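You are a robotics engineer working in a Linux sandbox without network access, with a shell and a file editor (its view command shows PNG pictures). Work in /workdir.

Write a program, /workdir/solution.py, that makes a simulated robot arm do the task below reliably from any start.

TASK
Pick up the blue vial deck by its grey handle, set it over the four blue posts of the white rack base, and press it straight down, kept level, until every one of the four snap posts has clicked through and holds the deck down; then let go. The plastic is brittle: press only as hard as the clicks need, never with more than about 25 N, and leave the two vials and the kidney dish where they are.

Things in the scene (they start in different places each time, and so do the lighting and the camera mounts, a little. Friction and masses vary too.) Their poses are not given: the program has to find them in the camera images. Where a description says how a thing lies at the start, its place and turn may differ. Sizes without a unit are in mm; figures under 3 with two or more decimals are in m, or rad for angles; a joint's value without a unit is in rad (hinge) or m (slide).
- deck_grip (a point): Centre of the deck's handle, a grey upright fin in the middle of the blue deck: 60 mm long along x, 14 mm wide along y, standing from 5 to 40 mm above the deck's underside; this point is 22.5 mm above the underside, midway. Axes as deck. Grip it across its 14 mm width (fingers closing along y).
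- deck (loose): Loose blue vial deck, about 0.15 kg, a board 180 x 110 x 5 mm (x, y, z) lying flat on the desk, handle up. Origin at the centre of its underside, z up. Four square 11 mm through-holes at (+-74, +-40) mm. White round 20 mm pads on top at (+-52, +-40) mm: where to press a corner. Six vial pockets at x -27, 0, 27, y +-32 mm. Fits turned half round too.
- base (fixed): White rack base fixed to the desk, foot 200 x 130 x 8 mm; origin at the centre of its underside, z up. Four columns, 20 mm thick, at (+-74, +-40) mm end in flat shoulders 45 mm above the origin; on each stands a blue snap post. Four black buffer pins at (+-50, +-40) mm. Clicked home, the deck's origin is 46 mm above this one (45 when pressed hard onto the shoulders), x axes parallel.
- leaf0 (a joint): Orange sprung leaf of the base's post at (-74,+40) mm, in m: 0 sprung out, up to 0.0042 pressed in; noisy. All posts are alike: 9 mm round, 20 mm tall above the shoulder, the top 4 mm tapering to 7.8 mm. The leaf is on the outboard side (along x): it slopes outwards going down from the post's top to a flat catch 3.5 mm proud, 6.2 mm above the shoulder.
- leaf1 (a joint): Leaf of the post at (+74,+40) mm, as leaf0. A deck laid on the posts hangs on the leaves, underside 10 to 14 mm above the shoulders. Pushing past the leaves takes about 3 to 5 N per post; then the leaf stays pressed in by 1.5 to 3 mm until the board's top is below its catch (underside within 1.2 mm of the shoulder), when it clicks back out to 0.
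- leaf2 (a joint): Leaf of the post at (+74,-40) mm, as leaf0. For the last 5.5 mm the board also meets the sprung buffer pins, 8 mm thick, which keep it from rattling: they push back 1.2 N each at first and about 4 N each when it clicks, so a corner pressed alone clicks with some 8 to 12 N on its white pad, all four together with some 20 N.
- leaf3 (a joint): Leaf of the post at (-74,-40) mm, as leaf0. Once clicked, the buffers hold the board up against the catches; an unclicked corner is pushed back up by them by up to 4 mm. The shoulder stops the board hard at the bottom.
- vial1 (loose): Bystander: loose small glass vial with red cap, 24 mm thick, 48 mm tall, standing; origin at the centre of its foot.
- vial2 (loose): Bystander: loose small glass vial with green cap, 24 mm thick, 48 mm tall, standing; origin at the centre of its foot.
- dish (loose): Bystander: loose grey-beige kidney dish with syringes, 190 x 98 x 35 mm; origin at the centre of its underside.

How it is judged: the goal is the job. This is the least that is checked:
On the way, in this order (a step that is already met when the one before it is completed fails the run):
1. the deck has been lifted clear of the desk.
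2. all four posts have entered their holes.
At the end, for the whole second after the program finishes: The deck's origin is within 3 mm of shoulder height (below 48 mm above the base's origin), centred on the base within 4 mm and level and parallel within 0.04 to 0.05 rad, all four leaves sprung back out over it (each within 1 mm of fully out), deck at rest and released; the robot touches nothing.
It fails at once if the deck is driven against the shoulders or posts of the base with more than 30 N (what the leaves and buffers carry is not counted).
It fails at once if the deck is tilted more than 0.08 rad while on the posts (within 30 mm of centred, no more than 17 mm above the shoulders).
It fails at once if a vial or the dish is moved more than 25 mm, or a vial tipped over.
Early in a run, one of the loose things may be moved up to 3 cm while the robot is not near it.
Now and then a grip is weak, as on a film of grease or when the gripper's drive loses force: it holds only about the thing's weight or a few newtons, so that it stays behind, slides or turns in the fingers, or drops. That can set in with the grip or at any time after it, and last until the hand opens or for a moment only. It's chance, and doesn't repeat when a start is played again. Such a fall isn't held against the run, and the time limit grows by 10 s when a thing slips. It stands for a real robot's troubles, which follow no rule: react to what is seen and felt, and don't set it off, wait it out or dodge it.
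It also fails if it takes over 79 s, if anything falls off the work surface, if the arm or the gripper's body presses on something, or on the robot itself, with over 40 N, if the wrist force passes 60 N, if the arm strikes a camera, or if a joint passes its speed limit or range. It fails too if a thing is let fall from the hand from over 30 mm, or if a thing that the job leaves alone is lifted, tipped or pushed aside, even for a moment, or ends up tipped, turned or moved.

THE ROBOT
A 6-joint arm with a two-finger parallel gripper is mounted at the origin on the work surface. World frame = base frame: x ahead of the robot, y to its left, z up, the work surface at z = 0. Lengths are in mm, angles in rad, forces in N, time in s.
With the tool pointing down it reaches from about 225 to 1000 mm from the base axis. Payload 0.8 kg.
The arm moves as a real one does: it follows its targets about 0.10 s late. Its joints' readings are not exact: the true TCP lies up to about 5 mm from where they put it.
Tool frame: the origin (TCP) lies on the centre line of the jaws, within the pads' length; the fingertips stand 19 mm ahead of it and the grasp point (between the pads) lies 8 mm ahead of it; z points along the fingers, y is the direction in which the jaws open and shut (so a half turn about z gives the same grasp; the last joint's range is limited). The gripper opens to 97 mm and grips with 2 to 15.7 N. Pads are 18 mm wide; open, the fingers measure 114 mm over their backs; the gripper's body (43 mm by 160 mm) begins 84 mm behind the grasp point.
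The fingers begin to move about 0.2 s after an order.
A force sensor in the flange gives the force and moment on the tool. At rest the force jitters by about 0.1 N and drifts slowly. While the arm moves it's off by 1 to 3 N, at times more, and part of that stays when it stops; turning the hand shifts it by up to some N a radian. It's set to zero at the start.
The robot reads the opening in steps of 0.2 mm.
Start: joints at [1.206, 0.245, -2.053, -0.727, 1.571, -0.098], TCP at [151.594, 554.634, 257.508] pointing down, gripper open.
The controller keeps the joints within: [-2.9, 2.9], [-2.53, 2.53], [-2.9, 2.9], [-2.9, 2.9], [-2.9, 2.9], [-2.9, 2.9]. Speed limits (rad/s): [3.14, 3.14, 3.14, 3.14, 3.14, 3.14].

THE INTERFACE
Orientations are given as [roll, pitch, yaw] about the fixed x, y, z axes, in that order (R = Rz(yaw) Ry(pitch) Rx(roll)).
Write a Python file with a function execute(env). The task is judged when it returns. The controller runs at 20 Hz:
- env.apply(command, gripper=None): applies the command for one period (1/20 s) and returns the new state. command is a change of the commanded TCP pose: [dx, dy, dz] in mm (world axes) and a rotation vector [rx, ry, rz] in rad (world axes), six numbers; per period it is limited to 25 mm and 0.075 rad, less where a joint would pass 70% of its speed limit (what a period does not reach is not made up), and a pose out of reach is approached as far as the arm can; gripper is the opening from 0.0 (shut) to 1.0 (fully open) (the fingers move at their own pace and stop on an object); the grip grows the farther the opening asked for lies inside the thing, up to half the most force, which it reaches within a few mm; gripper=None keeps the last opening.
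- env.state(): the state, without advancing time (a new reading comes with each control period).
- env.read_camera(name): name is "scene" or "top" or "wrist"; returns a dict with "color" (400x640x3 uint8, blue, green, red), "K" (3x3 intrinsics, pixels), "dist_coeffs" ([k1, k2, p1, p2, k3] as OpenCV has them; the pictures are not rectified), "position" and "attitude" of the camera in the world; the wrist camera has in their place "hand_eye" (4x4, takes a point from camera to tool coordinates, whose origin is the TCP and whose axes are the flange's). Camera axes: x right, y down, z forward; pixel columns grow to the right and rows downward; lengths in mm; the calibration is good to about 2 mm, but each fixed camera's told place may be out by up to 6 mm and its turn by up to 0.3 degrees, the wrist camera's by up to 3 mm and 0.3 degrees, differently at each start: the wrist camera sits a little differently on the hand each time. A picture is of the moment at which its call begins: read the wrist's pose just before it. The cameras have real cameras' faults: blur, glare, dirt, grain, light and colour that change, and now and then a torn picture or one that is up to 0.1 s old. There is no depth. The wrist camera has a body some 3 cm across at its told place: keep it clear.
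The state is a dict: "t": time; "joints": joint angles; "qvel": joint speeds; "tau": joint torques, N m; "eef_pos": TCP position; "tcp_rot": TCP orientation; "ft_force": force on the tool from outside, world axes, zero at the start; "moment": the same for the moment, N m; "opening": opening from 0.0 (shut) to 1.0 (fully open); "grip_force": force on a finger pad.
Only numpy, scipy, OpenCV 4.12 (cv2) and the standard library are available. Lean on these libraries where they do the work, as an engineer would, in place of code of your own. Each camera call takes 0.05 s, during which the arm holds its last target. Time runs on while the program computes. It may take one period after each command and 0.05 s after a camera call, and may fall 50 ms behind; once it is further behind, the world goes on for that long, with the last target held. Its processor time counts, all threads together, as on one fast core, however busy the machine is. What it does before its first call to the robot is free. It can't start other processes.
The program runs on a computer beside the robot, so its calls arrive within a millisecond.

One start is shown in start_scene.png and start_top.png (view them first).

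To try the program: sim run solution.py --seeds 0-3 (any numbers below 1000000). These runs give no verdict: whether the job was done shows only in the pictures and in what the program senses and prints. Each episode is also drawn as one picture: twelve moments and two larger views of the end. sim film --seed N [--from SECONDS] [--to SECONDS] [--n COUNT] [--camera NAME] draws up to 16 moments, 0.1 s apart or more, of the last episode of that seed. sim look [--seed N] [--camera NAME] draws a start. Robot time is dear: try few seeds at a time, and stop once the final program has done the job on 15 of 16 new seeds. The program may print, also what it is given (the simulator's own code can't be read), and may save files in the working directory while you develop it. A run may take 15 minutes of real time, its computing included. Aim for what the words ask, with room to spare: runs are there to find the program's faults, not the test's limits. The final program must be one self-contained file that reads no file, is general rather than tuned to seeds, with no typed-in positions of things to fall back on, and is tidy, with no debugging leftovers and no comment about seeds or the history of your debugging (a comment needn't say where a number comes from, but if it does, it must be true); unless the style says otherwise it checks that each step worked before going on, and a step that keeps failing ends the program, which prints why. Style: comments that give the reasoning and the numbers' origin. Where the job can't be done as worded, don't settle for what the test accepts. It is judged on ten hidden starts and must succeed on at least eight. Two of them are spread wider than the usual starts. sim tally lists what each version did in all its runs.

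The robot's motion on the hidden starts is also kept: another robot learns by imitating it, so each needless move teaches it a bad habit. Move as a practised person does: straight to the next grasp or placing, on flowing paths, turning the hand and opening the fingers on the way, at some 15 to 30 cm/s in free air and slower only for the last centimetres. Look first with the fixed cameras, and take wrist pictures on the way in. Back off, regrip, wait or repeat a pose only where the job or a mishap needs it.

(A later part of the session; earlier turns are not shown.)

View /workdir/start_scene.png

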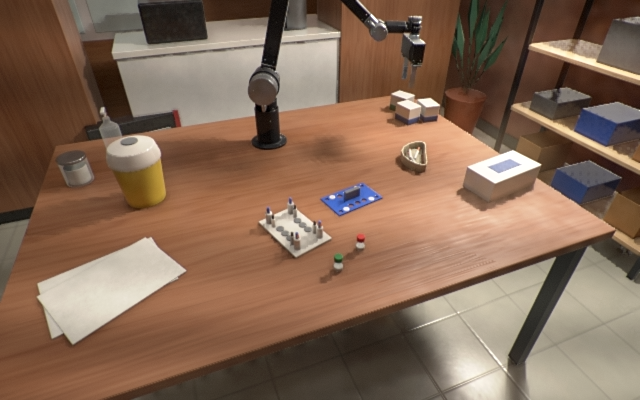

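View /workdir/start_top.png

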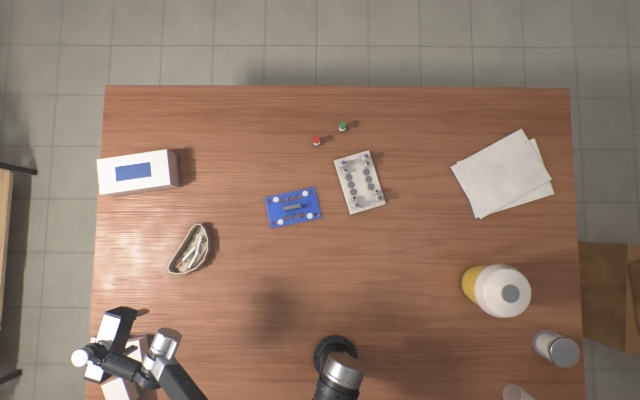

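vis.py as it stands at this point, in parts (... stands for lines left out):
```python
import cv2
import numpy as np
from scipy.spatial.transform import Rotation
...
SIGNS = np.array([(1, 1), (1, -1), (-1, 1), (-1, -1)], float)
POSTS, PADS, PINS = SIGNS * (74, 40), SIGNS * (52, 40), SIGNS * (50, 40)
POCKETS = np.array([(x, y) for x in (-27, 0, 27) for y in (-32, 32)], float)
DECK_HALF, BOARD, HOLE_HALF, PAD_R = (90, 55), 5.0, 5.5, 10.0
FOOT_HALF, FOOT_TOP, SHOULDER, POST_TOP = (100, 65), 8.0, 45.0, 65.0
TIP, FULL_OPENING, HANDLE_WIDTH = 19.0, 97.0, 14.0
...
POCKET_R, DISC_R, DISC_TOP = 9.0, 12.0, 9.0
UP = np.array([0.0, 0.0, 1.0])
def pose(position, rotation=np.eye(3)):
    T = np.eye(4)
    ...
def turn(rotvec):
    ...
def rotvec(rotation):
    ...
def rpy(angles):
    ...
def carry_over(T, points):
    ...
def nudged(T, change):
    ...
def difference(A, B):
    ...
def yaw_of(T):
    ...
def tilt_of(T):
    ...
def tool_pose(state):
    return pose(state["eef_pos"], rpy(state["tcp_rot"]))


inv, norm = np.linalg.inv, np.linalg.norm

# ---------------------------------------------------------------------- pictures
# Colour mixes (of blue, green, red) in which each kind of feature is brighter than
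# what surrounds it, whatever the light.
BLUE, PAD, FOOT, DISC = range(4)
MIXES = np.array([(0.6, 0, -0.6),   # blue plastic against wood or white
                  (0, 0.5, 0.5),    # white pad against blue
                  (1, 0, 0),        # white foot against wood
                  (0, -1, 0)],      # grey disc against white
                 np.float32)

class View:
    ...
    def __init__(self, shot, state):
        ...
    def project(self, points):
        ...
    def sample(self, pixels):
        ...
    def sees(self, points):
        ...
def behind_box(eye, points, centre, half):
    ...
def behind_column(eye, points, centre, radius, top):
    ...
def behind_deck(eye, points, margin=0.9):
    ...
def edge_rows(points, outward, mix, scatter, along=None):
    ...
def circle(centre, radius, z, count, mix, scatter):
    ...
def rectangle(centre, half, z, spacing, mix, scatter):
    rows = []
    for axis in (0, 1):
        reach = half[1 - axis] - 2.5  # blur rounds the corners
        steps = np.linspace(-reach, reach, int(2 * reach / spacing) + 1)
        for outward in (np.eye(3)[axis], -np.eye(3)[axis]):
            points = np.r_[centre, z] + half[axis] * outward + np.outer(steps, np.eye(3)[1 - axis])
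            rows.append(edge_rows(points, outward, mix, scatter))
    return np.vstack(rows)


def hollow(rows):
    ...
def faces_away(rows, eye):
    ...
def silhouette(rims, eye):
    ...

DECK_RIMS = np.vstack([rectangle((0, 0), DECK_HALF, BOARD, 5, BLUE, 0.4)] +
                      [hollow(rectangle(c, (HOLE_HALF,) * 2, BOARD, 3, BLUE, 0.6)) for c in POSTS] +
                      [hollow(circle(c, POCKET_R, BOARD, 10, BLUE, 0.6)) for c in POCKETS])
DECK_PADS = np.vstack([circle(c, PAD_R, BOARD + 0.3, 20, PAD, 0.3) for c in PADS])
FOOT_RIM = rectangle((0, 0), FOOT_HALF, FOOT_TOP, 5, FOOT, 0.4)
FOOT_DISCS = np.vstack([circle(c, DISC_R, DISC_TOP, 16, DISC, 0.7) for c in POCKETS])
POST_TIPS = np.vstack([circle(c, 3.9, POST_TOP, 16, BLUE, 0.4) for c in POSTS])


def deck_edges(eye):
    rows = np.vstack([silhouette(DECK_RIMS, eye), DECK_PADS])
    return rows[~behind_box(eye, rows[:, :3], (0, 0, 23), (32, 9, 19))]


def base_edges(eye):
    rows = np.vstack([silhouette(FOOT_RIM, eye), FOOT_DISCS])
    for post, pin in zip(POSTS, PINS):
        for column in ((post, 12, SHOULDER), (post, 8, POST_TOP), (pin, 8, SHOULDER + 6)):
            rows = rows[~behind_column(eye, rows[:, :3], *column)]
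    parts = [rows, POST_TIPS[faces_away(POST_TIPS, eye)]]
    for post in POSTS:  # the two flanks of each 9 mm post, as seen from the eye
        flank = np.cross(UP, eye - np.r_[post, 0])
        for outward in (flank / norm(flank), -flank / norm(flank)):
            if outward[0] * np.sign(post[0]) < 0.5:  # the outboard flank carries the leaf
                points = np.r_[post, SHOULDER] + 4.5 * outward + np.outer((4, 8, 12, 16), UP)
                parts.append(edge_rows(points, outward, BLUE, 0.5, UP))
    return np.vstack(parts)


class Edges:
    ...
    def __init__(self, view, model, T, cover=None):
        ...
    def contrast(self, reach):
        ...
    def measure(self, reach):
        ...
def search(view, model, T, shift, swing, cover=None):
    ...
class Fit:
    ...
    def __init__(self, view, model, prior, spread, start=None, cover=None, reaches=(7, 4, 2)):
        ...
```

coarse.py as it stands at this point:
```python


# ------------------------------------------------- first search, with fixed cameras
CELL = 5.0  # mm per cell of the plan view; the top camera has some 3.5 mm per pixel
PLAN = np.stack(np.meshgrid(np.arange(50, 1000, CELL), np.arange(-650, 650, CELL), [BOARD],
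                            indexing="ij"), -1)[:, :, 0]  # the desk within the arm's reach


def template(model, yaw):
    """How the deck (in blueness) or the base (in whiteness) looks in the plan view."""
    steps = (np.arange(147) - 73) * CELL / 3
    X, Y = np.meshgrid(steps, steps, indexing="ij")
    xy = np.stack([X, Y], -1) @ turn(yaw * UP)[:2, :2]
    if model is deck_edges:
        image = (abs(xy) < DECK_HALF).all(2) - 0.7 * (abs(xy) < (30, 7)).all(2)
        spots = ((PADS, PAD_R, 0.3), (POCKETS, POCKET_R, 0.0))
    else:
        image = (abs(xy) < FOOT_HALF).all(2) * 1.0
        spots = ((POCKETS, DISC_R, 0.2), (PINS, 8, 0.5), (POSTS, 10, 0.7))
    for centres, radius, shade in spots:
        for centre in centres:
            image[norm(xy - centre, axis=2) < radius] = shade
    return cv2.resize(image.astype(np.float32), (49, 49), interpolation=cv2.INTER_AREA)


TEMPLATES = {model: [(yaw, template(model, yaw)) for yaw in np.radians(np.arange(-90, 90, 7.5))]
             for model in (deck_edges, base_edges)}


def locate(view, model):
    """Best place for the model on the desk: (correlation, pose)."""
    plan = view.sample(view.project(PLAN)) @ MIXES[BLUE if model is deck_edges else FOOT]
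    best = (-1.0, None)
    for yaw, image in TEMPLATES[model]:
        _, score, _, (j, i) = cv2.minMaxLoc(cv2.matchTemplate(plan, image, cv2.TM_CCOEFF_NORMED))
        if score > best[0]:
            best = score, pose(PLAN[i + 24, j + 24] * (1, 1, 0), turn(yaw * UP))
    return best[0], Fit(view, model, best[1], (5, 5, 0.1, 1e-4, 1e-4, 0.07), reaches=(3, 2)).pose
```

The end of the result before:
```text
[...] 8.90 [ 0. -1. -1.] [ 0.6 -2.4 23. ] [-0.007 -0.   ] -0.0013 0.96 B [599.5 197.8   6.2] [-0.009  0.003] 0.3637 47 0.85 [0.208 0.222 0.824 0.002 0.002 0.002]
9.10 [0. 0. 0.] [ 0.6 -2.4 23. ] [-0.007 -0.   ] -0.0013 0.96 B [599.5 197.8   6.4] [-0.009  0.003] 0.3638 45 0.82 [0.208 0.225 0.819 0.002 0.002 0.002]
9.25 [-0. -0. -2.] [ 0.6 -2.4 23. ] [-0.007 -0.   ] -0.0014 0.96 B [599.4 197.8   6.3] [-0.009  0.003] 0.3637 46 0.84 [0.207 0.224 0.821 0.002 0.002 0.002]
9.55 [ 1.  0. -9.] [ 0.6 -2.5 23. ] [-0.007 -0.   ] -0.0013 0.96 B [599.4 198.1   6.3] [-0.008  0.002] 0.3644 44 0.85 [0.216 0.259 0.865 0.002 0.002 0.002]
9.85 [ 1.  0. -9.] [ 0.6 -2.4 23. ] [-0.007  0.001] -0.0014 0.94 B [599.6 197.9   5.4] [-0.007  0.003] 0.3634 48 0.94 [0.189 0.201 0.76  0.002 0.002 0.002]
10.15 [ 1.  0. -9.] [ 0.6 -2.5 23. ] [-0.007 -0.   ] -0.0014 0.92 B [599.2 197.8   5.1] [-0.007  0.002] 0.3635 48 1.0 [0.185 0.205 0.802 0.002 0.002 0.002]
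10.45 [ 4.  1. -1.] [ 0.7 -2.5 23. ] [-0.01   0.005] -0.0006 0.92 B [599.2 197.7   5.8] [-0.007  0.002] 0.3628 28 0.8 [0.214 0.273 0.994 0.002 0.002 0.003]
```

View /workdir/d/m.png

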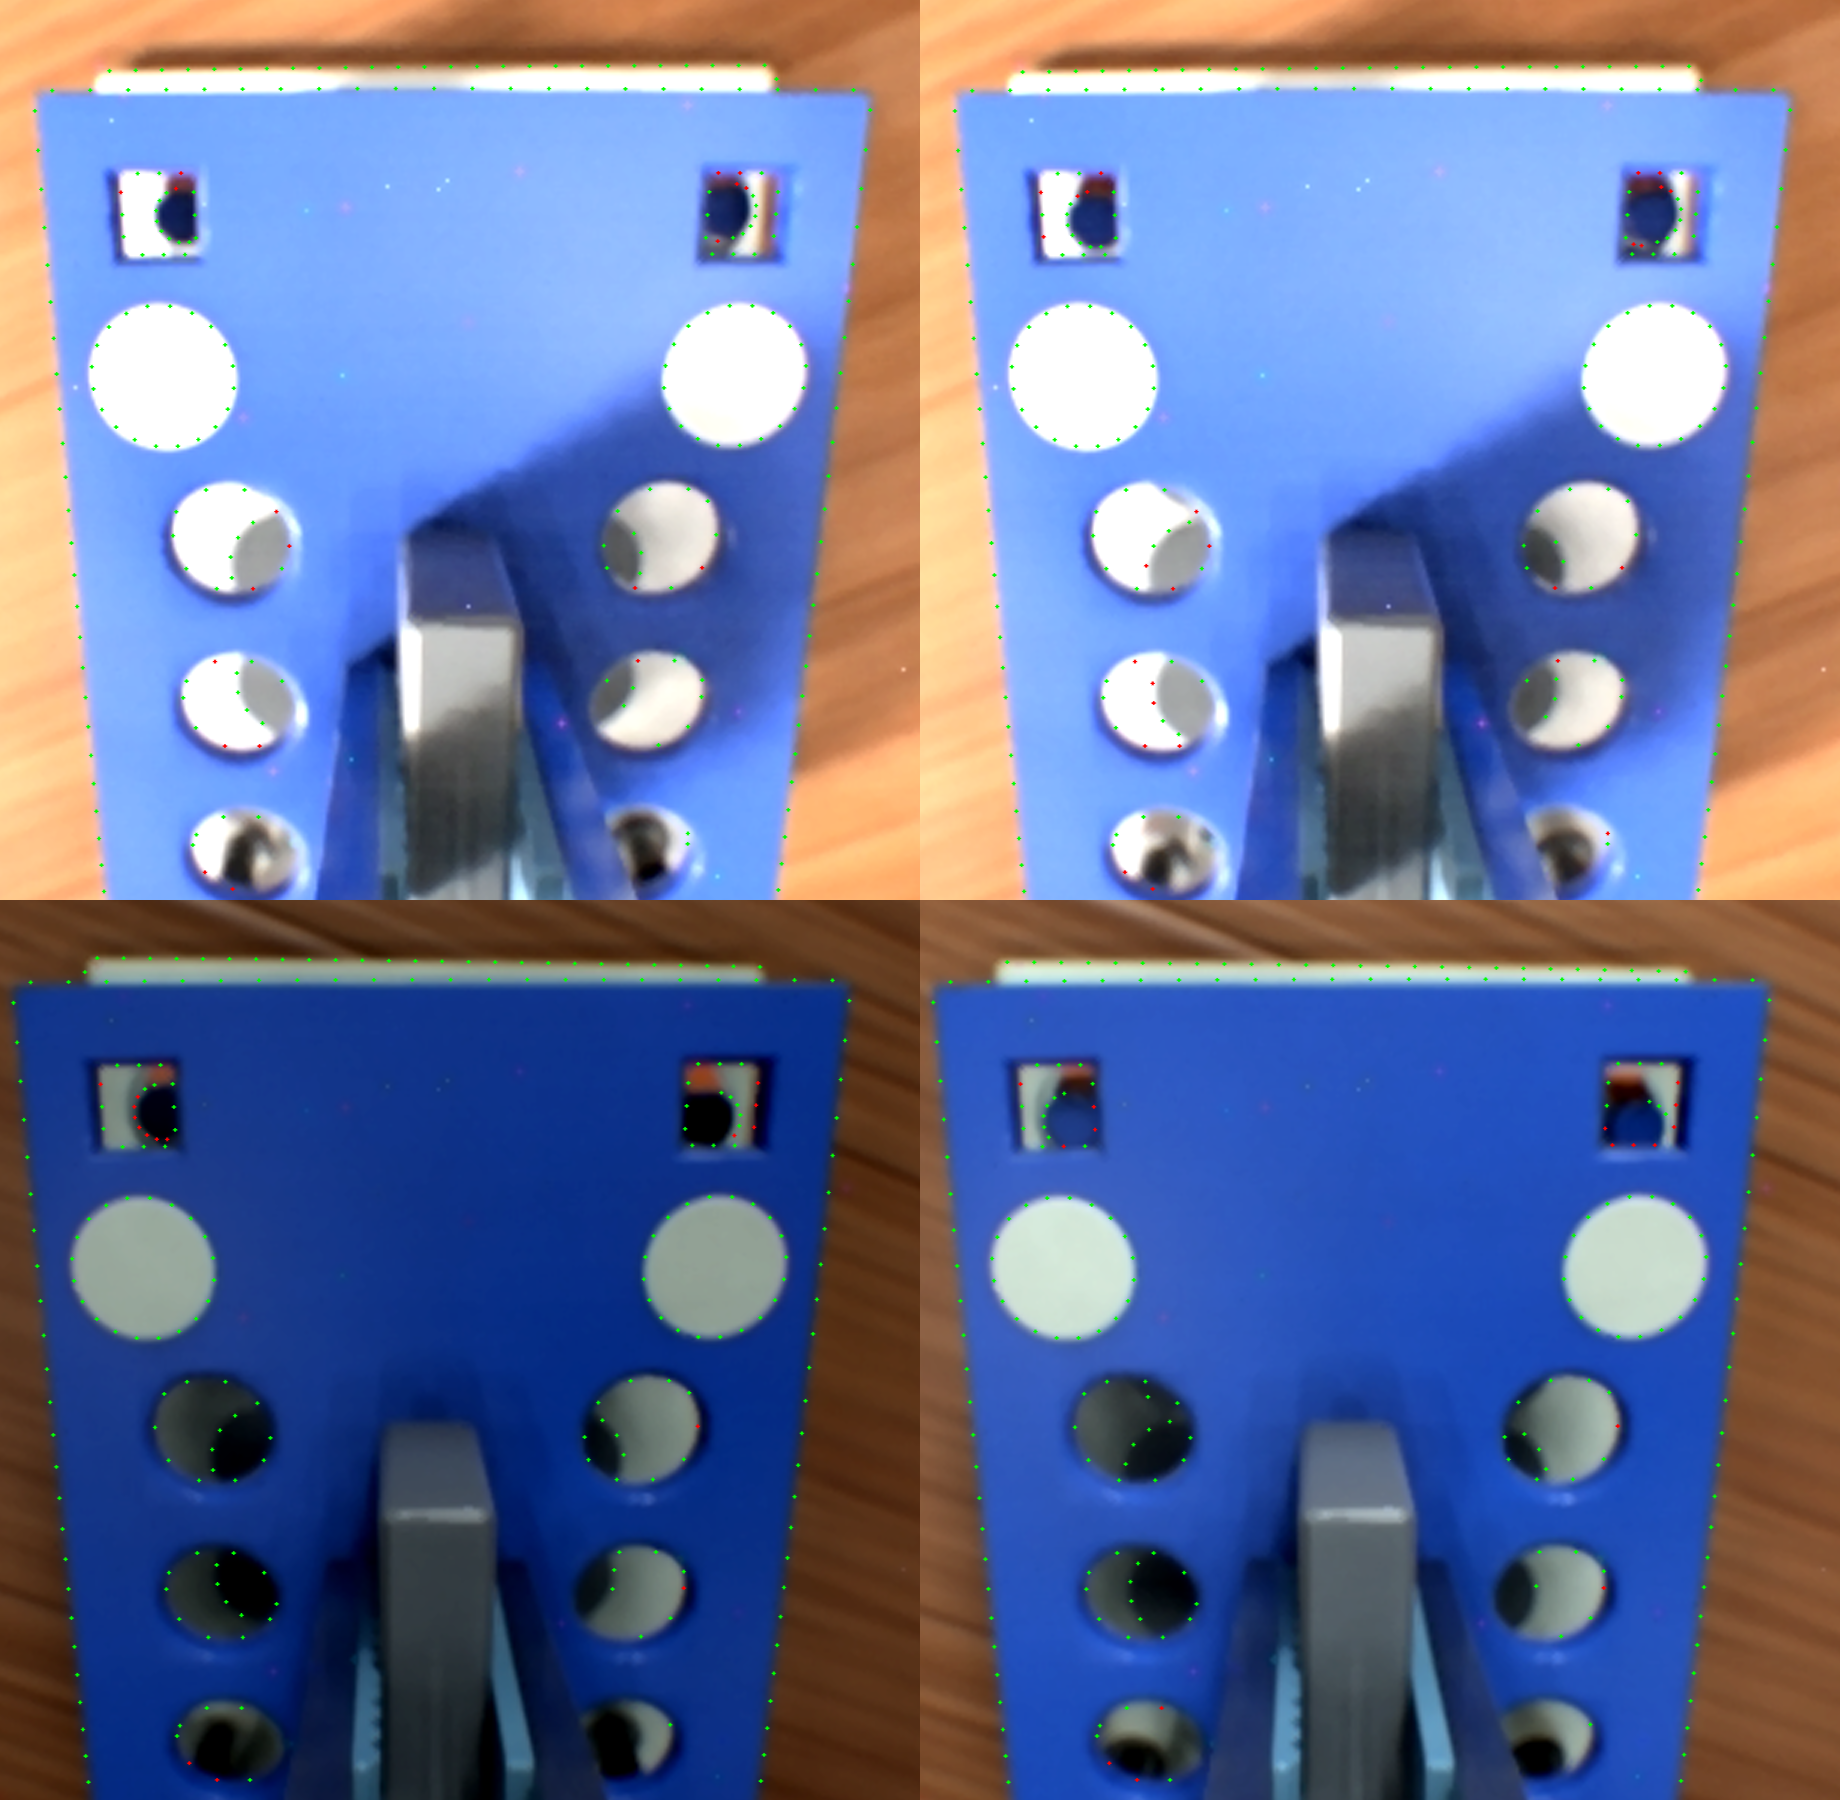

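```bash
cd /workdir; python3 - <<'E'
s=open('vis.py').read()
s=s.replace("BLUE, PAD, FOOT, DISC = range(4)","BLUE, PAD, FOOT, DISC, POST = range(5)")
s=s.replace("""(0, -1, 0)],      # grey disc against white
""","""(0, -1, 0),       # grey disc against white
                  (0, -0.5, -0.5)],  # post, even in the deck's shadow, against white or wood
""")
s=s.replace("""POST_TIPS = np.vstack([circle(c, 3.9, POST_TOP, 16, BLUE, 0.4) for c in POSTS])
""","""POST_TIPS = np.vstack([circle(c, 3.9, POST_TOP, 20, POST, 0.4) for c in POSTS])
POST_TIPS = POST_TIPS[POST_TIPS[:, 3] * np.sign(POST_TIPS[:, 0]) < 0.6]  # not along the leaf
""")
s=s.replace("outward, BLUE, 0.5, UP","outward, POST, 0.6, UP").replace("half[1 - axis] - 2.5","half[1 - axis] - 2.0")
open('vis.py','w').write(s)
s=open('coarse.py').read()
a=s.index("PLAN = ");b=s.index("def template")
s=s[:a]+'''

def grid(xs, ys):
    """Cell centres of a plan view, at the height of the board's top."""
    return np.stack(np.meshgrid(np.arange(*xs, CELL), np.arange(*ys, CELL), [BOARD],
                                indexing="ij"), -1)[:, :, 0]


DESK = grid((50, 1000), (-650, 650))        # what the arm can reach in front of it
PATCH = grid((-260, 260), (-260, 260))      # the surroundings of a lost deck


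'''+s[b:s.index("def locate")]+'''def match(view, model, cells, plane=np.eye(4)):
    """Best place for the model lying on a plane: (correlation, pose)."""
    plan = view.sample(view.project(carry_over(plane, cells)))
    plan = plan @ MIXES[BLUE if model is deck_edges else FOOT]
    best = (-1.0, plane)
    for yaw, image in TEMPLATES[model]:
        _, score, _, (j, i) = cv2.minMaxLoc(cv2.matchTemplate(plan, image, cv2.TM_CCOEFF_NORMED))
        if score > best[0]:
            best = score, plane @ pose(cells[i + 24, j + 24] * (1, 1, 0), turn(yaw * UP))
    return best


def locate(view, model):
    """Pose of the model standing on the desk, good to about a centimetre, or None."""
    score, rough = match(view, model, DESK)
    fit = Fit(view, model, rough, (5, 5, 0.1, 1e-4, 1e-4, 0.07), reaches=(3, 2))
    log("locate", model.__name__, score, fit.share, fit.pose[:3, 3], yaw_of(fit.pose))
    return fit.pose if score > 0.65 and fit.share > 0.5 else None


def locate_fallen(view, near):
    """Pose of a deck somewhere round the desk point `near`, or None.

    It may lie on the desk, lie on the posts, or lean on the base with one edge on
    the desk (its centre then is about half the posts' height up).
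    """
    planes = [pose(near), pose(near + 60 * UP)]
    planes += [pose(near + 33 * UP, turn(slope * np.array([np.cos(a), np.sin(a), 0])))
               for slope in (0.3, 0.6) for a in np.arange(8) * np.pi / 4]
    guesses = sorted((match(view, deck_edges, PATCH, p) for p in planes), key=lambda g: -g[0])
    fits = [Fit(view, deck_edges, T, (20, 20, 30, 0.3, 0.3, 0.2), reaches=(14, 10, 7, 4, 2))
            for _, T in guesses[:5]]
    best = max(fits, key=lambda fit: fit.count)
    log("fallen", best.count, best.share, best.pose[:3, 3], tilt_of(best.pose))
    return best.pose if best.count > 80 and best.share > 0.6 else None
'''
open('coarse.py','w').write(s)
E
cat > arm.py <<'E'


# --------------------------------------------------------------------------- arm
PERIOD = 0.05
STILL = np.zeros(6)


def limited(vector, most):
    return vector * min(1.0, most / (norm(vector) + 1e-9))


def raised(T, height):
    return pose(T[:3, 3] + height * UP, T[:3, :3])


class Arm:
    """Steers the commanded pose smoothly towards an aim that may change at any time."""

    def __init__(self, env):
        self.env = env
        self.state = env.state()
        self.target = self.tool
        self.velocity = np.zeros(6)
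        self.offset = np.zeros(6)  # commanded minus reached pose: joint friction and sag
        self.sent = deque([self.target] * 3, maxlen=3)
        self.loads = deque(maxlen=5)
        self.owed = 0.0

    @property
    def tool(self):
        return tool_pose(self.state)

    @property
    def time(self):
        return self.state["t"]

    @property
    def gap(self):
        return self.state["opening"] * FULL_OPENING

    @property
    def speed(self):
        return norm(self.velocity[:3]) + 100 * norm(self.velocity[3:])

    def load(self, periods=1):
        """Force and moment, averaged over the last few periods."""
        return np.mean(list(self.loads)[-periods:], axis=0)

    def look(self, camera="wrist"):
        state = self.env.state()
        view = View(self.env.read_camera(camera), state)
        self.state = self.env.state()
        return view

    def send(self, change, gap=None):
        # Kept inside the controller's own limits, so that self.target stays true.
        change = np.r_[limited(change[:3], 24.0), limited(change[3:], 0.07)]
        self.target = nudged(self.target, change)
        self.state = self.env.apply(change, None if gap is None else gap / FULL_OPENING)
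        self.sent.append(self.target)
        self.loads.append(np.r_[self.state["ft_force"], self.state["moment"]])

    def step(self, change=STILL, gap=None):
        """A small direct move, for work in contact."""
        self.velocity, self.owed = np.zeros(6), 0.0
        self.send(np.asarray(change, float), gap)

    def to_go(self, aim):
        return difference(aim, self.target) + self.offset

    def steer(self, aim, speed=270.0, plunge=150.0, gap=None, look=False):
        """One period towards `aim`: at most `speed` across the fingers, `plunge` along them.

        A picture costs a period with the target held; half of that is made up
        before it and half after, which the arm's lag smooths out.
        """
        dt = PERIOD * (1 + 0.5 * look + self.owed)
        self.owed = 0.5 * look
        if self.speed < 25:  # slow enough to tell a standing error from the lag
            self.offset += 0.12 * (difference(self.sent[0], self.tool) - self.offset)
        error, axis = self.to_go(aim), aim[:3, 2]
        along = axis * (error[:3] @ axis)
        across, angle = error[:3] - along, error[3:]
        # Time to go for each part: cruising, braking, or easing in. Travel and turn end together.
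        travel = max(norm(across) / speed, np.sqrt(norm(across) / 800),
                     norm(angle) / 0.85, np.sqrt(norm(angle) / 4), 0.14)
        sink = max(norm(along) / plunge, np.sqrt(norm(along) / 600), 0.14)
        change = np.r_[across / travel + along / sink, angle / travel] - self.velocity
        self.velocity += np.r_[limited(change[:3], 750 * dt), limited(change[3:], 3 * dt)]
        self.send(self.velocity * dt, gap)
        return self.look() if look else None
E
cat > job.py <<'E'


# --------------------------------------------------------------------------- job
FINGERS_DOWN = np.diag([1.0, -1, -1, 1])
HALF_TURN = np.diag([-1.0, -1, 1, 1])
OPEN = 36.0               # 11 mm each side of the handle, and the tips still meet solid board
HOVER = POST_TOP + 6      # deck's underside while it is lined up
HOLES = np.c_[POSTS, np.zeros(4)]
PRESS_FORCE = 23.0        # between the 20 N the clicks need and the 25 N allowed
TIME_LIMIT = 75.0         # leaves time to let go within the 79 s


class Mishap(Exception):
    """A step did not work."""


def wrap(angle):
    return (angle + np.pi) % (2 * np.pi) - np.pi


def bearing(T):
    return np.arctan2(T[1, 3], T[0, 3])


def hole_error(A, B):
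    """Largest sideways distance between the four holes (or posts) at two poses."""
    return norm((carry_over(A, HOLES) - carry_over(B, HOLES))[:, :2], axis=1).max()


def blend(poses, average=np.median):
    return nudged(poses[-1], average([difference(T, poses[-1]) for T in poses], axis=0))


class Job:
    def __init__(self, env):
        self.arm = Arm(env)
        self.deck = self.base = None
        self.held = None    # the deck in the tool's frame, as last seen
        self.seated = None  # the same just after gripping, with the fingertips on the board
        self.desk = None    # the deck lying on the desk: the desk's height and slope as the arm sees them

    def periods(self, seconds, what):
        """Counts control periods for a step that has to be over within `seconds`."""
        end = self.arm.time + seconds
        for n in count():
            if self.arm.time > end:
                raise Mishap(f"{what} took too long")
            yield n

    def survey(self):
        """Find deck and base from above; the oblique camera is the second choice."""
        for camera in ("top", "top", "scene") * 3:
            view = self.arm.look(camera)
            self.deck = locate(view, deck_edges) if self.deck is None else self.deck
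            self.base = locate(view, base_edges) if self.base is None else self.base
            if self.deck is not None and self.base is not None:
                return
        raise Mishap("the fixed cameras do not show both the deck and the base")

    def choose_ends(self):
        """Both parts fit half turned: take the pair of ends that turns the hand least."""
        def cost(pair):
            stops = (self.arm.tool, *pair)
            twist = np.array([wrap(yaw_of(T) - bearing(T)) for T in stops])  # about the last joint
            turns = abs(np.diff(twist + [bearing(T) for T in stops]))
            return turns @ (0.5, 1.0) + 100 * (abs(twist[1:]).max() > 2.4 or turns.max() > 3.0)
        self.deck, self.base = min(((d, b) for d in (self.deck, self.deck @ HALF_TURN)
                                    for b in (self.base, self.base @ HALF_TURN)), key=cost)

    def grasp_pose(self, clearance):
        return self.deck @ pose((BOARD + TIP + clearance) * UP) @ FINGERS_DOWN

    def reach(self):
        """Swoop onto the handle, correcting from wrist pictures (the deck may have been moved)."""
        arm, sightings, lined_up = self.arm, [], False
        lying = self.deck
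        for n in self.periods(9, "finding the deck with the wrist camera"):
            error = arm.to_go(self.grasp_pose(0))
            local = error[:3] @ self.deck[:3, :3]
            miss, height = norm(local[:2]) + 40 * norm(error[3:]), -local[2]
            lined_up = lined_up or (miss < 10 and len(sightings) >= 2)
            if lined_up and height < 6.5 and miss < 1.5:
                return
            # A parabola that ends upright, and stays above the 35 mm handle until lined up.
            clearance = 3.0 if lined_up else 50 + 7 * np.sqrt(miss)
            if miss > 60:
                clearance = min(clearance, max(height, 110))
            view = arm.steer(self.grasp_pose(clearance), plunge=130, gap=OPEN,
                             look=n % 4 == 0 and miss < 170)
            if view:
                start = search(view, deck_edges, self.deck, *((12, 0.04) if lined_up else (45, 0.18)))
                fit = Fit(view, deck_edges, lying, (30, 30, 8, 0.01, 0.01, 0.3), start)
                log("reach", arm.time, fit.count, fit.share, fit.pose[:3, 3], yaw_of(fit.pose))
                if fit.share > 0.55 and fit.count > 70:
                    sightings.append(fit.pose)
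                    self.deck = blend(sightings[-3:])  # the median drops a late or torn picture

    def grip(self):
        """Touch the board with the fingertips and close."""
        arm = self.arm
        zero = arm.load(2)
        for n in self.periods(3, "feeling for the board"):
            arm.steer(self.grasp_pose(-8), plunge=9)
            if n < 3:  # the reading still carries the braking
                zero = arm.load(2)
            if (arm.load() - zero)[:3] @ self.deck[:3, 2] > 1.5:
                break
        log("touch", arm.time, n)
        arm.step(np.r_[2.5 * self.deck[:3, 2], 0, 0, 0], gap=0.0)  # takes back what the lag overshot
        for n in self.periods(1.5, "closing on the handle"):
            before = arm.gap
            arm.step()
            if arm.gap < HANDLE_WIDTH + 3 and abs(arm.gap - before) < 0.3:
                break
        if arm.gap < HANDLE_WIDTH - 3:
            raise Mishap("the fingers closed on nothing")
        self.held = inv(arm.tool) @ self.deck
        if not any(self.track_deck(arm.look()) for _ in range(3)):
            raise Mishap("the deck is not to be seen in the hand")
        self.seated = self.held
        if self.desk is None:
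            self.desk = self.deck
            slope = self.desk[:3, :3] @ turn((yaw_of(self.base) - yaw_of(self.desk)) * UP)
            self.base = pose(np.r_[self.base[:2, 3], self.desk[2, 3]], slope)

    def track_deck(self, view):
        """Measure the deck in the hand; False if it is not where it could have slid to."""
        expected = view.tool @ self.held
        fit = Fit(view, deck_edges, expected, (2, 2, 2, 0.01, 0.01, 0.01), reaches=(5, 2))
        if fit.share < 0.75:
            wide = Fit(view, deck_edges, expected, (8, 8, 15, 0.2, 0.2, 0.05), reaches=(20, 14, 8, 4, 2))
            fit = max(fit, wide, key=lambda f: f.count)
        if fit.share < 0.55:
            log("deck unseen", self.arm.time, fit.share)
            return False
        self.deck, self.held = fit.pose, inv(view.tool) @ fit.pose
        return True

    def over_base(self, height):
        """Tool pose that puts the held deck's underside `height` above the base's origin."""
        return self.base @ pose(height * UP) @ inv(self.held)

    def deck_height(self):
        return (inv(self.base) @ self.arm.tool @ self.held)[2, 3]

    def carry(self):
        """Lift, swing over the base and line the holes up just above the posts."""
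        arm, start, rough = self.arm, self.arm.tool, self.base
        passing, close, unseen, clear = [], [], 0, False
        for n in self.periods(12, "lining the deck up with the posts"):
            error = arm.to_go(self.over_base(HOVER))
            miss = norm(error[:2]) + 85 * abs(error[5])
            clear = clear or arm.target[2, 3] - start[2, 3] > 50 or miss < 10
            aim = self.over_base(HOVER + np.clip(0.6 * (miss - 3), 0, 35)) if clear else raised(start, 110)
            view = arm.steer(aim, speed=250, plunge=170, look=n % 3 == 2)
            if not view:
                continue
            unseen = 0 if self.track_deck(view) else unseen + 1
            if unseen >= 3 or arm.gap < HANDLE_WIDTH - 3:
                raise Mishap("the deck slipped out of the fingers")
            if unseen or miss > 220:
                continue
            slow = miss < 8
            begin = self.base if close and slow else search(view, base_edges, self.base, *((5, 0.0) if slow else (20, 0.07)), self.deck)
            fit = Fit(view, base_edges, rough, (15, 15, 2, 0.004, 0.004, 0.1), begin, self.deck)
            log("carry", arm.time, round(miss, 1), fit.count, fit.share, fit.pose[:3, 3], fit.pose[:2, 2], yaw_of(fit.pose), difference(self.held, self.seated))
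            if slow and fit.share > 0.6 and fit.count > 25:
                close.append(fit.pose)
                self.base = blend(close[-2:])
                off = hole_error(self.deck, self.base @ pose(HOVER * UP))
                if len(close) > 1 and hole_error(*close[-2:]) < 0.6 and off < 1.0:
                    return
            elif fit.share > 0.6 and fit.count > 50:
                passing.append(fit.pose)
                self.base = blend(passing[-3:])

    def press(self):
        arm = self.arm
        zero = arm.load(3)
        for n in self.periods(4, "lowering"):
            view = arm.steer(self.over_base(50), plunge=12, look=n % 5 == 4)
            if view:
                self.track_deck(view)
            F = arm.load() - zero
            log("low", arm.time, self.deck_height(), F, (inv(self.base) @ arm.tool @ self.held)[:2, 3])
            if self.deck_height() > POST_TOP + 2.5:
                zero = arm.load(5)
            elif F[2] > 3:
                break
        if self.deck_height() > 62.5:
            raise Mishap("on top")
        k = 0
        for n in range(170):
            F = arm.load() - zero
            g = .03 if self.deck_height() > 49 else .02
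            arm.step(np.r_[limited(.015 * F[:2], .1), -np.clip((PRESS_FORCE + 1 - F[2]) * g, -.3, .45), 0, 0, 0])
            if n % 6 == 5:
                self.track_deck(arm.look())
            log("press", arm.time, F, difference(inv(self.base) @ arm.tool @ self.held, np.eye(4)), self.held[2, 3])
            k += F[2] > PRESS_FORCE
            if k > 4:
                break
        for n in range(40):
            F = arm.load() - zero
            if F[2] < 3: break
            arm.step(np.r_[limited(.015 * F[:2], .1), .15 + .015 * F[2], 0, 0, 0])
            log("unl", arm.time, F, self.deck_height())
        for n in range(8):
            arm.step(gap=OPEN)
        arm.look()
        S = arm.tool
        for n in range(32):
            arm.steer(raised(S @ pose([-130 * (arm.target[2, 3] - S[2, 3] > 35), 0, 0]), 70), look=n % 3 == 0)


def execute(env):
    job = Job(env)
    job.survey(); job.choose_ends(); job.reach(); job.grip(); job.carry(); job.press()
E
cat > head.py <<'E'
from collections import deque
from itertools import count

E
cat >> rec.py <<'E'
def log(*a): print(*[round(float(x),3) if isinstance(x,(float,np.floating)) else x for x in a])
E
sed -i 's/^def log(\*a): print(\(.*\))$/LOG=[]\ndef log(*a): LOG.append(" ".join(map(str,[\1])))/; s/;print(fn)/;print(fn);open(fn[:-3]+"txt","w").write("\\n".join(LOG)+"\\n")/' rec.py
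cat head.py vis.py coarse.py arm.py job.py rec.py > dev.py; sim run dev.py --seeds 1-2; cat d/r_15521.txt | awk '!/^press/ || NR%2'
```

```text
seed 1: ran (22.71 s, 0.11 s of it while the program computed)
  peaks (forces smoothed over 0.04 s; joint_speed as a share of its limit): {'wrist_N': 22.58, 'joint_speed': 0.23}
  printed:
    /workdir/d/r_15521.pkl
seed 2: stopped at 5.71 s: the program stopped with an error, or used up its computing time (5.71 s, 0.16 s of it while the program computed)
  peaks (forces smoothed over 0.04 s; joint_speed as a share of its limit): {'wrist_N': 10.44, 'joint_speed': 0.16}
  printed:
    Traceback (most recent call last):
      File "/workdir/dev.py", line 703, in execute
        try:_execute(r)
            ~~~~~~~~^^^
      File "/workdir/dev.py", line 689, in execute
        job.survey(); job.choose_ends(); job.reach(); job.grip(); job.carry(); job.press()
                                                      ~~~~~~~~^^
      File "/workdir/dev.py", line 581, in grip
        for n in self.periods(1.5, "closing on the handle"):
                 ~~~~~~~~~~~~^^^^^^^^^^^^^^^^^^^^^^^^^^^^^^
      File "/workdir/dev.py", line 518, in periods
        raise Mishap(f"{what} took too long")
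    program.Mishap: closing on the handle took too long
    /workdir/d/r_26787.pkl
seed 1 drawn, picture: /workdir/pics/film_7_1.png
seed 2 drawn, picture: /workdir/pics/film_7_2.png
2 run
locate deck_edges 0.94 0.987 [ 549.158 -226.969   -0.002] 0.557
locate base_edges 0.927 1.0 [590.88  204.111   0.001] 0.358
reach 3.008 225 0.93 [ 580.443 -245.603    6.012] 0.558
reach 3.308 261 0.963 [ 579.855 -245.949    6.351] 0.556
reach 3.558 268 0.975 [ 579.356 -246.786    5.519] 0.554
reach 3.808 228 0.991 [ 578.835 -247.036    5.084] 0.556
reach 4.058 184 0.989 [ 578.448 -247.08     4.92 ] 0.561
reach 4.308 176 0.967 [ 578.337 -247.448   -0.992] 0.562
reach 4.558 153 0.922 [ 577.996 -246.895    5.248] 0.563
touch 5.458 17
carry 7.558 210.0 77 0.602 [596.693 198.303   3.231] [-0.011  0.001] 0.369 [ 0.107 -0.003  0.019  0.003 -0.001 -0.   ]
carry 7.758 151.4 114 0.717 [597.215 198.758   3.234] [-0.012  0.004] 0.378 [ 0.075 -0.009  0.014  0.003 -0.002 -0.   ]
carry 7.958 99.8 87 0.77 [598.86  197.835   5.439] [-0.01   0.004] 0.383 [ 0.091 -0.012  0.027  0.003 -0.001 -0.   ]
carry 8.158 49.7 79 0.725 [599.915 198.815   3.708] [-0.012  0.007] 0.375 [ 0.09  -0.018 -0.011  0.003 -0.001 -0.   ]
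carry 8.358 15.7 38 0.826 [599.639 198.798   4.081] [-0.006  0.006] 0.365 [ 0.049 -0.026  0.04   0.004 -0.     0.   ]
carry 8.558 1.9 46 0.868 [599.599 198.385   3.871] [-0.008  0.004] 0.364 [ 0.014 -0.058  0.013  0.004 -0.     0.001]
carry 8.758 0.7 52 0.912 [599.362 197.978   4.573] [-0.009  0.005] 0.363 [ 0.019 -0.057  0.019  0.006  0.001  0.002]
carry 8.958 0.0 53 0.93 [599.298 197.947   4.73 ] [-0.008  0.004] 0.364 [ 0.003 -0.065  0.063  0.006  0.001  0.002]
low 9.008 71.407 [-0.128  0.03  -0.326  0.001  0.009  0.007] [0.674 0.205]
low 9.058 71.09 [ 0.435 -0.028 -0.067  0.003  0.01  -0.001] [0.623 0.308]
low 9.108 70.278 [-0.065 -0.761  0.101 -0.004  0.006 -0.008] [0.388 0.368]
low 9.158 69.375 [ 0.225 -0.241  0.479 -0.005  0.008 -0.007] [0.183 0.383]
low 9.258 67.994 [ 0.238  0.159  0.752  0.005 -0.018 -0.005] [0.342 0.308]
low 9.308 67.405 [-0.004  0.899 -0.373  0.002  0.005  0.011] [0.338 0.293]
low 9.358 66.983 [-0.136  0.248 -0.012 -0.    -0.004  0.001] [0.493 0.276]
low 9.408 66.474 [-0.086  0.723 -0.324  0.003  0.005  0.007] [0.62  0.265]
low 9.458 65.93 [ 0.18   0.323 -0.627 -0.    -0.005 -0.002] [0.718 0.251]
low 9.558 64.767 [ 0.079  0.144 -0.063  0.003 -0.006 -0.004] [0.924 0.238]
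low 9.608 64.244 [-0.048  0.637  0.191 -0.002 -0.009  0.003] [0.94  0.241]
low 9.658 63.827 [ 0.014  0.095  0.421  0.001 -0.016  0.009] [1.051 0.226]
low 9.708 63.319 [ 0.372  0.748  0.357  0.002 -0.014  0.006] [1.138 0.22 ]
low 9.758 62.766 [-0.067  0.374  0.47   0.    -0.009  0.006] [1.2   0.215]
low 9.858 61.601 [-0.393 -0.069  0.637 -0.016  0.042  0.006] [1.264 0.199]
low 9.908 61.085 [-1.176 -0.016 -0.118 -0.044  0.138  0.002] [1.271 0.202]
low 9.958 60.628 [-1.641 -0.555  0.069 -0.102  0.27   0.017] [1.29  0.196]
low 10.008 60.11 [-1.201 -0.381  0.474 -0.106  0.319  0.027] [1.321 0.191]
low 10.058 59.456 [-0.615  0.013  0.99  -0.09   0.284  0.032] [1.118 0.227]
low 10.158 57.732 [-0.821 -0.112  1.174 -0.063  0.224  0.023] [0.216 0.4  ]
low 10.208 57.27 [-0.281 -0.152  2.917 -0.037  0.279  0.011] [0.178 0.422]
low 10.258 57.033 [-0.743 -0.262  4.206 -0.075  0.374  0.015] [0.333 0.402]
press 10.308 [-0.743 -0.262  4.206 -0.075  0.374  0.015] [ 0.537  0.376 56.771  0.001 -0.     0.001] 23.234
press 10.408 [-1.11  -0.213  7.299 -0.07   0.39   0.012] [ 0.935  0.323 56.266  0.    -0.003  0.   ] 23.234
press 10.508 [-1.072  0.122  8.944 -0.09   0.366 -0.004] [ 1.32   0.274 55.839  0.    -0.004  0.   ] 23.234
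press 10.658 [-1.215  0.042  9.32  -0.092  0.375  0.002] [ 1.138  0.269 55.117 -0.     0.015 -0.001] 23.181
press 10.758 [-1.808 -0.348 10.61  -0.151  0.507  0.012] [ 1.231  0.264 54.692 -0.     0.014 -0.001] 23.181
press 10.858 [-2.981 -0.731 11.546 -0.213  0.707  0.032] [ 1.134  0.187 53.838 -0.001  0.015 -0.001] 23.181
press 11.008 [ 1.259  0.386  5.191 -0.067  0.063  0.05 ] [ 0.613  0.25  52.18  -0.     0.037  0.001] 23.175
press 11.108 [-0.783  0.496  9.513 -0.077  0.39   0.031] [ 0.743  0.235 51.834 -0.     0.036  0.001] 23.175
press 11.208 [-0.573  0.133  9.169 -0.118  0.404  0.028] [ 0.781  0.234 51.048 -0.     0.036  0.001] 23.175
press 11.358 [-2.659 -0.535 11.906 -0.182  0.756  0.021] [-0.632  0.217 49.322 -0.002  0.049  0.   ] 23.222
press 11.458 [-5.011 -2.236 13.185 -0.418  1.075 -0.02 ] [-0.833  0.246 48.939 -0.002  0.049  0.   ] 23.222
press 11.558 [-5.052 -2.53  12.642 -0.429  1.126 -0.002] [-1.519  0.351 47.902 -0.002  0.05   0.   ] 23.222
press 11.708 [-5.48  -1.48  11.669 -0.355  0.992 -0.004] [-1.35   0.397 47.337 -0.002  0.029 -0.   ] 23.22
press 11.808 [-5.537 -1.753 12.643 -0.375  1.128 -0.006] [-1.35   0.395 47.177 -0.002  0.029 -0.   ] 23.22
press 11.908 [-6.242 -2.189 13.71  -0.385  1.17  -0.011] [-1.346  0.392 46.96  -0.002  0.028 -0.   ] 23.22
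press 12.058 [-5.785 -2.287 13.968 -0.383  1.108 -0.02 ] [-1.316  0.385 46.797 -0.002  0.019 -0.001] 23.102
press 12.158 [-6.489 -2.769 14.985 -0.396  1.214 -0.033] [-1.32   0.389 46.683 -0.002  0.019 -0.001] 23.102
press 12.258 [-6.012 -2.057 15.034 -0.379  1.152 -0.02 ] [-1.385  0.387 46.37  -0.002  0.019 -0.001] 23.102
press 12.408 [-4.949 -1.748 13.951 -0.332  0.911 -0.016] [-1.283  0.378 46.059 -0.002  0.007 -0.   ] 23.029
press 12.508 [-5.938 -2.156 15.863 -0.384  1.133 -0.02 ] [-1.273  0.377 45.992 -0.002  0.007 -0.   ] 23.029
press 12.608 [-5.801 -2.103 16.557 -0.373  1.145 -0.026] [-1.248  0.378 45.892 -0.002  0.006 -0.   ] 23.029
press 12.758 [-5.875 -1.544 16.094 -0.316  0.951 -0.054] [-1.234  0.358 45.681 -0.002  0.004 -0.001] 23.03
press 12.858 [-6.5   -1.718 17.699 -0.356  1.117 -0.055] [-1.229  0.36  45.657 -0.003  0.003 -0.001] 23.03
press 12.958 [-3.246 -1.057 14.28  -0.165  0.568 -0.007] [-1.079  0.367 45.462 -0.003  0.003 -0.001] 23.03
press 13.108 [-4.34  -1.669 16.603 -0.169  0.732 -0.01 ] [-0.79   0.368 45.422 -0.002  0.    -0.   ] 23.021
press 13.208 [-4.478 -1.161 16.894 -0.156  0.75   0.002] [-0.669  0.356 45.398 -0.002 -0.    -0.   ] 23.021
press 13.308 [-4.357 -0.71  17.241 -0.136  0.78   0.005] [-0.531  0.346 45.344 -0.002 -0.001 -0.   ] 23.021
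press 13.458 [-4.268 -0.964 17.914 -0.13   0.792  0.014] [-0.377  0.336 45.261 -0.002 -0.001  0.   ] 23.026
press 13.558 [-4.47  -0.666 18.497 -0.12   0.802  0.017] [-0.277  0.329 45.231 -0.002 -0.001  0.   ] 23.026
press 13.658 [-4.224 -0.941 18.275 -0.114  0.823  0.013] [-0.219  0.322 45.167 -0.002 -0.002 -0.   ] 23.026
press 13.808 [-3.597 -0.624 18.439 -0.059  0.65   0.016] [-0.199  0.319 45.104 -0.002 -0.003  0.   ] 23.011
press 13.908 [-3.854 -0.51  18.969 -0.081  0.721  0.015] [-0.192  0.316 45.088 -0.002 -0.003  0.   ] 23.011
press 14.008 [-4.398 -0.884 19.96  -0.091  0.82   0.017] [-0.191  0.313 45.063 -0.002 -0.004  0.   ] 23.011
press 14.158 [-4.132 -0.93  20.341 -0.104  0.863  0.015] [-0.21   0.329 45.017 -0.002 -0.004 -0.   ] 23.04
press 14.258 [-4.242 -0.995 20.998 -0.113  0.883  0.014] [-0.207  0.326 45.015 -0.002 -0.004 -0.   ] 23.04
press 14.358 [-4.002 -0.946 21.297 -0.109  0.888  0.026] [-0.201  0.325 45.01  -0.002 -0.005 -0.   ] 23.04
press 14.508 [-4.172 -0.946 21.075 -0.108  0.858  0.018] [-0.204  0.337 45.005 -0.001 -0.004 -0.   ] 23.033
press 14.608 [-3.969 -0.853 21.353 -0.11   0.851  0.025] [-0.205  0.337 45.001 -0.002 -0.004 -0.   ] 23.033
press 14.708 [-3.895 -0.929 21.389 -0.105  0.85   0.027] [-0.203  0.33  44.996 -0.002 -0.005 -0.   ] 23.033
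press 14.858 [-3.649 -0.688 21.605 -0.102  0.828  0.026] [-0.226  0.333 45.004 -0.001 -0.004 -0.   ] 23.019
press 14.958 [-3.686 -0.941 21.876 -0.105  0.813  0.046] [-0.223  0.329 44.999 -0.001 -0.004 -0.   ] 23.019
press 15.058 [-3.419 -1.156 21.921 -0.103  0.8    0.042] [-0.222  0.327 44.997 -0.001 -0.004 -0.   ] 23.019
press 15.208 [-3.255 -1.189 21.89  -0.1    0.779  0.04 ] [-0.225  0.336 44.995 -0.001 -0.004 -0.   ] 23.012
press 15.308 [-3.076 -1.007 21.871 -0.094  0.766  0.043] [-0.222  0.333 44.995 -0.001 -0.004 -0.   ] 23.012
press 15.408 [-3.062 -1.023 22.134 -0.091  0.758  0.051] [-0.224  0.33  44.988 -0.001 -0.004 -0.   ] 23.012
press 15.558 [-2.864 -1.166 22.333 -0.089  0.729  0.053] [-0.217  0.326 44.984 -0.    -0.004 -0.   ] 23.018
press 15.658 [-2.721 -0.959 22.264 -0.084  0.718  0.061] [-0.222  0.331 44.978 -0.    -0.004 -0.   ] 23.018
press 15.758 [-2.987 -0.934 22.211 -0.086  0.703  0.058] [-0.22   0.325 44.981 -0.    -0.004 -0.   ] 23.018
press 15.908 [-2.507 -0.773 22.429 -0.076  0.69   0.065] [-0.241  0.333 44.954 -0.    -0.004 -0.   ] 23.037
press 16.008 [-2.855 -0.993 22.518 -0.076  0.68   0.07 ] [-0.245  0.331 44.949 -0.    -0.004 -0.   ] 23.037
press 16.108 [-2.435 -1.145 22.252 -0.067  0.653  0.068] [-0.248  0.33  44.943 -0.    -0.004 -0.   ] 23.037
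press 16.258 [-2.4   -1.024 22.376 -0.073  0.648  0.077] [-0.251  0.339 44.961 -0.001 -0.003 -0.   ] 23.02
press 16.358 [-2.448 -1.024 22.638 -0.068  0.631  0.081] [-0.246  0.339 44.969 -0.001 -0.004 -0.   ] 23.02
press 16.458 [-2.393 -1.088 22.906 -0.059  0.618  0.075] [-0.25   0.336 44.962 -0.001 -0.004 -0.   ] 23.02
press 16.608 [-2.181 -1.173 22.631 -0.055  0.594  0.083] [-0.252  0.343 44.973 -0.001 -0.004 -0.   ] 23.002
press 16.708 [-2.033 -0.788 22.654 -0.055  0.583  0.09 ] [-0.244  0.335 44.981 -0.001 -0.004 -0.   ] 23.002
press 16.808 [-2.031 -1.053 22.716 -0.057  0.571  0.087] [-0.243  0.341 44.974 -0.001 -0.004 -0.   ] 23.002
press 16.958 [-1.994 -0.893 22.809 -0.049  0.566  0.087] [-0.256  0.339 44.97  -0.    -0.004 -0.   ] 23.003
press 17.058 [-1.967 -0.998 22.884 -0.048  0.553  0.09 ] [-0.257  0.343 44.967 -0.    -0.004 -0.   ] 23.003
press 17.158 [-1.911 -1.012 23.148 -0.046  0.545  0.099] [-0.254  0.345 44.977 -0.    -0.004 -0.   ] 23.003
press 17.308 [-1.867 -0.583 23.017 -0.043  0.517  0.098] [-0.267  0.335 44.987 -0.    -0.003 -0.   ] 22.988
press 17.408 [-1.402 -0.811 23.143 -0.037  0.512  0.102] [-0.264  0.329 44.988 -0.    -0.004 -0.   ] 22.988
unl 17.458 [-1.731 -0.732 22.728 -0.035  0.508  0.103] 44.985
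unl 17.508 [-1.436 -0.833 23.111 -0.025  0.481  0.087] 44.98
unl 17.558 [-1.466 -0.685 22.682 -0.029  0.467  0.082] 44.98
unl 17.608 [-1.639 -0.84  22.953 -0.03   0.466  0.09 ] 44.987
unl 17.658 [-1.664 -0.639 23.008 -0.021  0.466  0.087] 44.98
unl 17.708 [-1.585 -0.794 22.793 -0.02   0.473  0.088] 44.987
unl 17.758 [-1.543 -0.79  22.876 -0.024  0.467  0.087] 44.969
unl 17.808 [-0.245 -0.336 23.329  0.037  0.255  0.078] 44.964
unl 17.858 [ 0.57  -0.202 23.882  0.081  0.081  0.078] 44.958
unl 17.908 [ 1.701  0.191 24.186  0.134 -0.087  0.08 ] 44.953
unl 17.958 [ 2.876  0.401 23.853  0.196 -0.313  0.076] 45.079
unl 18.008 [ 4.734  1.826 19.571  0.29  -0.748  0.051] 45.121
unl 18.058 [ 4.464  1.814 18.664  0.298 -0.785  0.007] 45.167
unl 18.108 [ 4.727  1.904 17.497  0.287 -0.816 -0.009] 45.202
unl 18.158 [ 4.513  1.714 16.523  0.263 -0.836  0.001] 45.287
unl 18.208 [ 4.279  1.129 16.173  0.253 -0.846 -0.001] 45.491
unl 18.258 [ 5.131  1.446 15.215  0.297 -1.01   0.017] 45.727
unl 18.308 [ 6.525  1.531 14.554  0.348 -1.184  0.04 ] 45.879
unl 18.358 [ 9.13   1.636 11.234  0.494 -1.612  0.047] 45.944
unl 18.408 [11.108  2.401  9.41   0.615 -2.007  0.054] 46.003
unl 18.458 [13.075  2.456  8.118  0.705 -2.325  0.04 ] 46.062
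unl 18.508 [14.35   2.765  6.847  0.793 -2.61   0.015] 46.13
unl 18.558 [14.838  3.14   7.298  0.832 -2.697  0.017] 46.255
unl 18.608 [16.343  3.82   4.81   0.868 -2.949  0.01 ] 46.288
unl 18.658 [17.179  4.279  3.451  0.89  -3.057  0.017] 46.311
unl 18.708 [17.323  4.106  3.064  0.916 -3.097  0.005] 46.453
unl 18.758 [15.891  3.218  5.342  0.829 -2.775  0.021] 46.572
unl 18.808 [17.074  3.443  3.173  0.882 -2.973  0.001] 46.613
```

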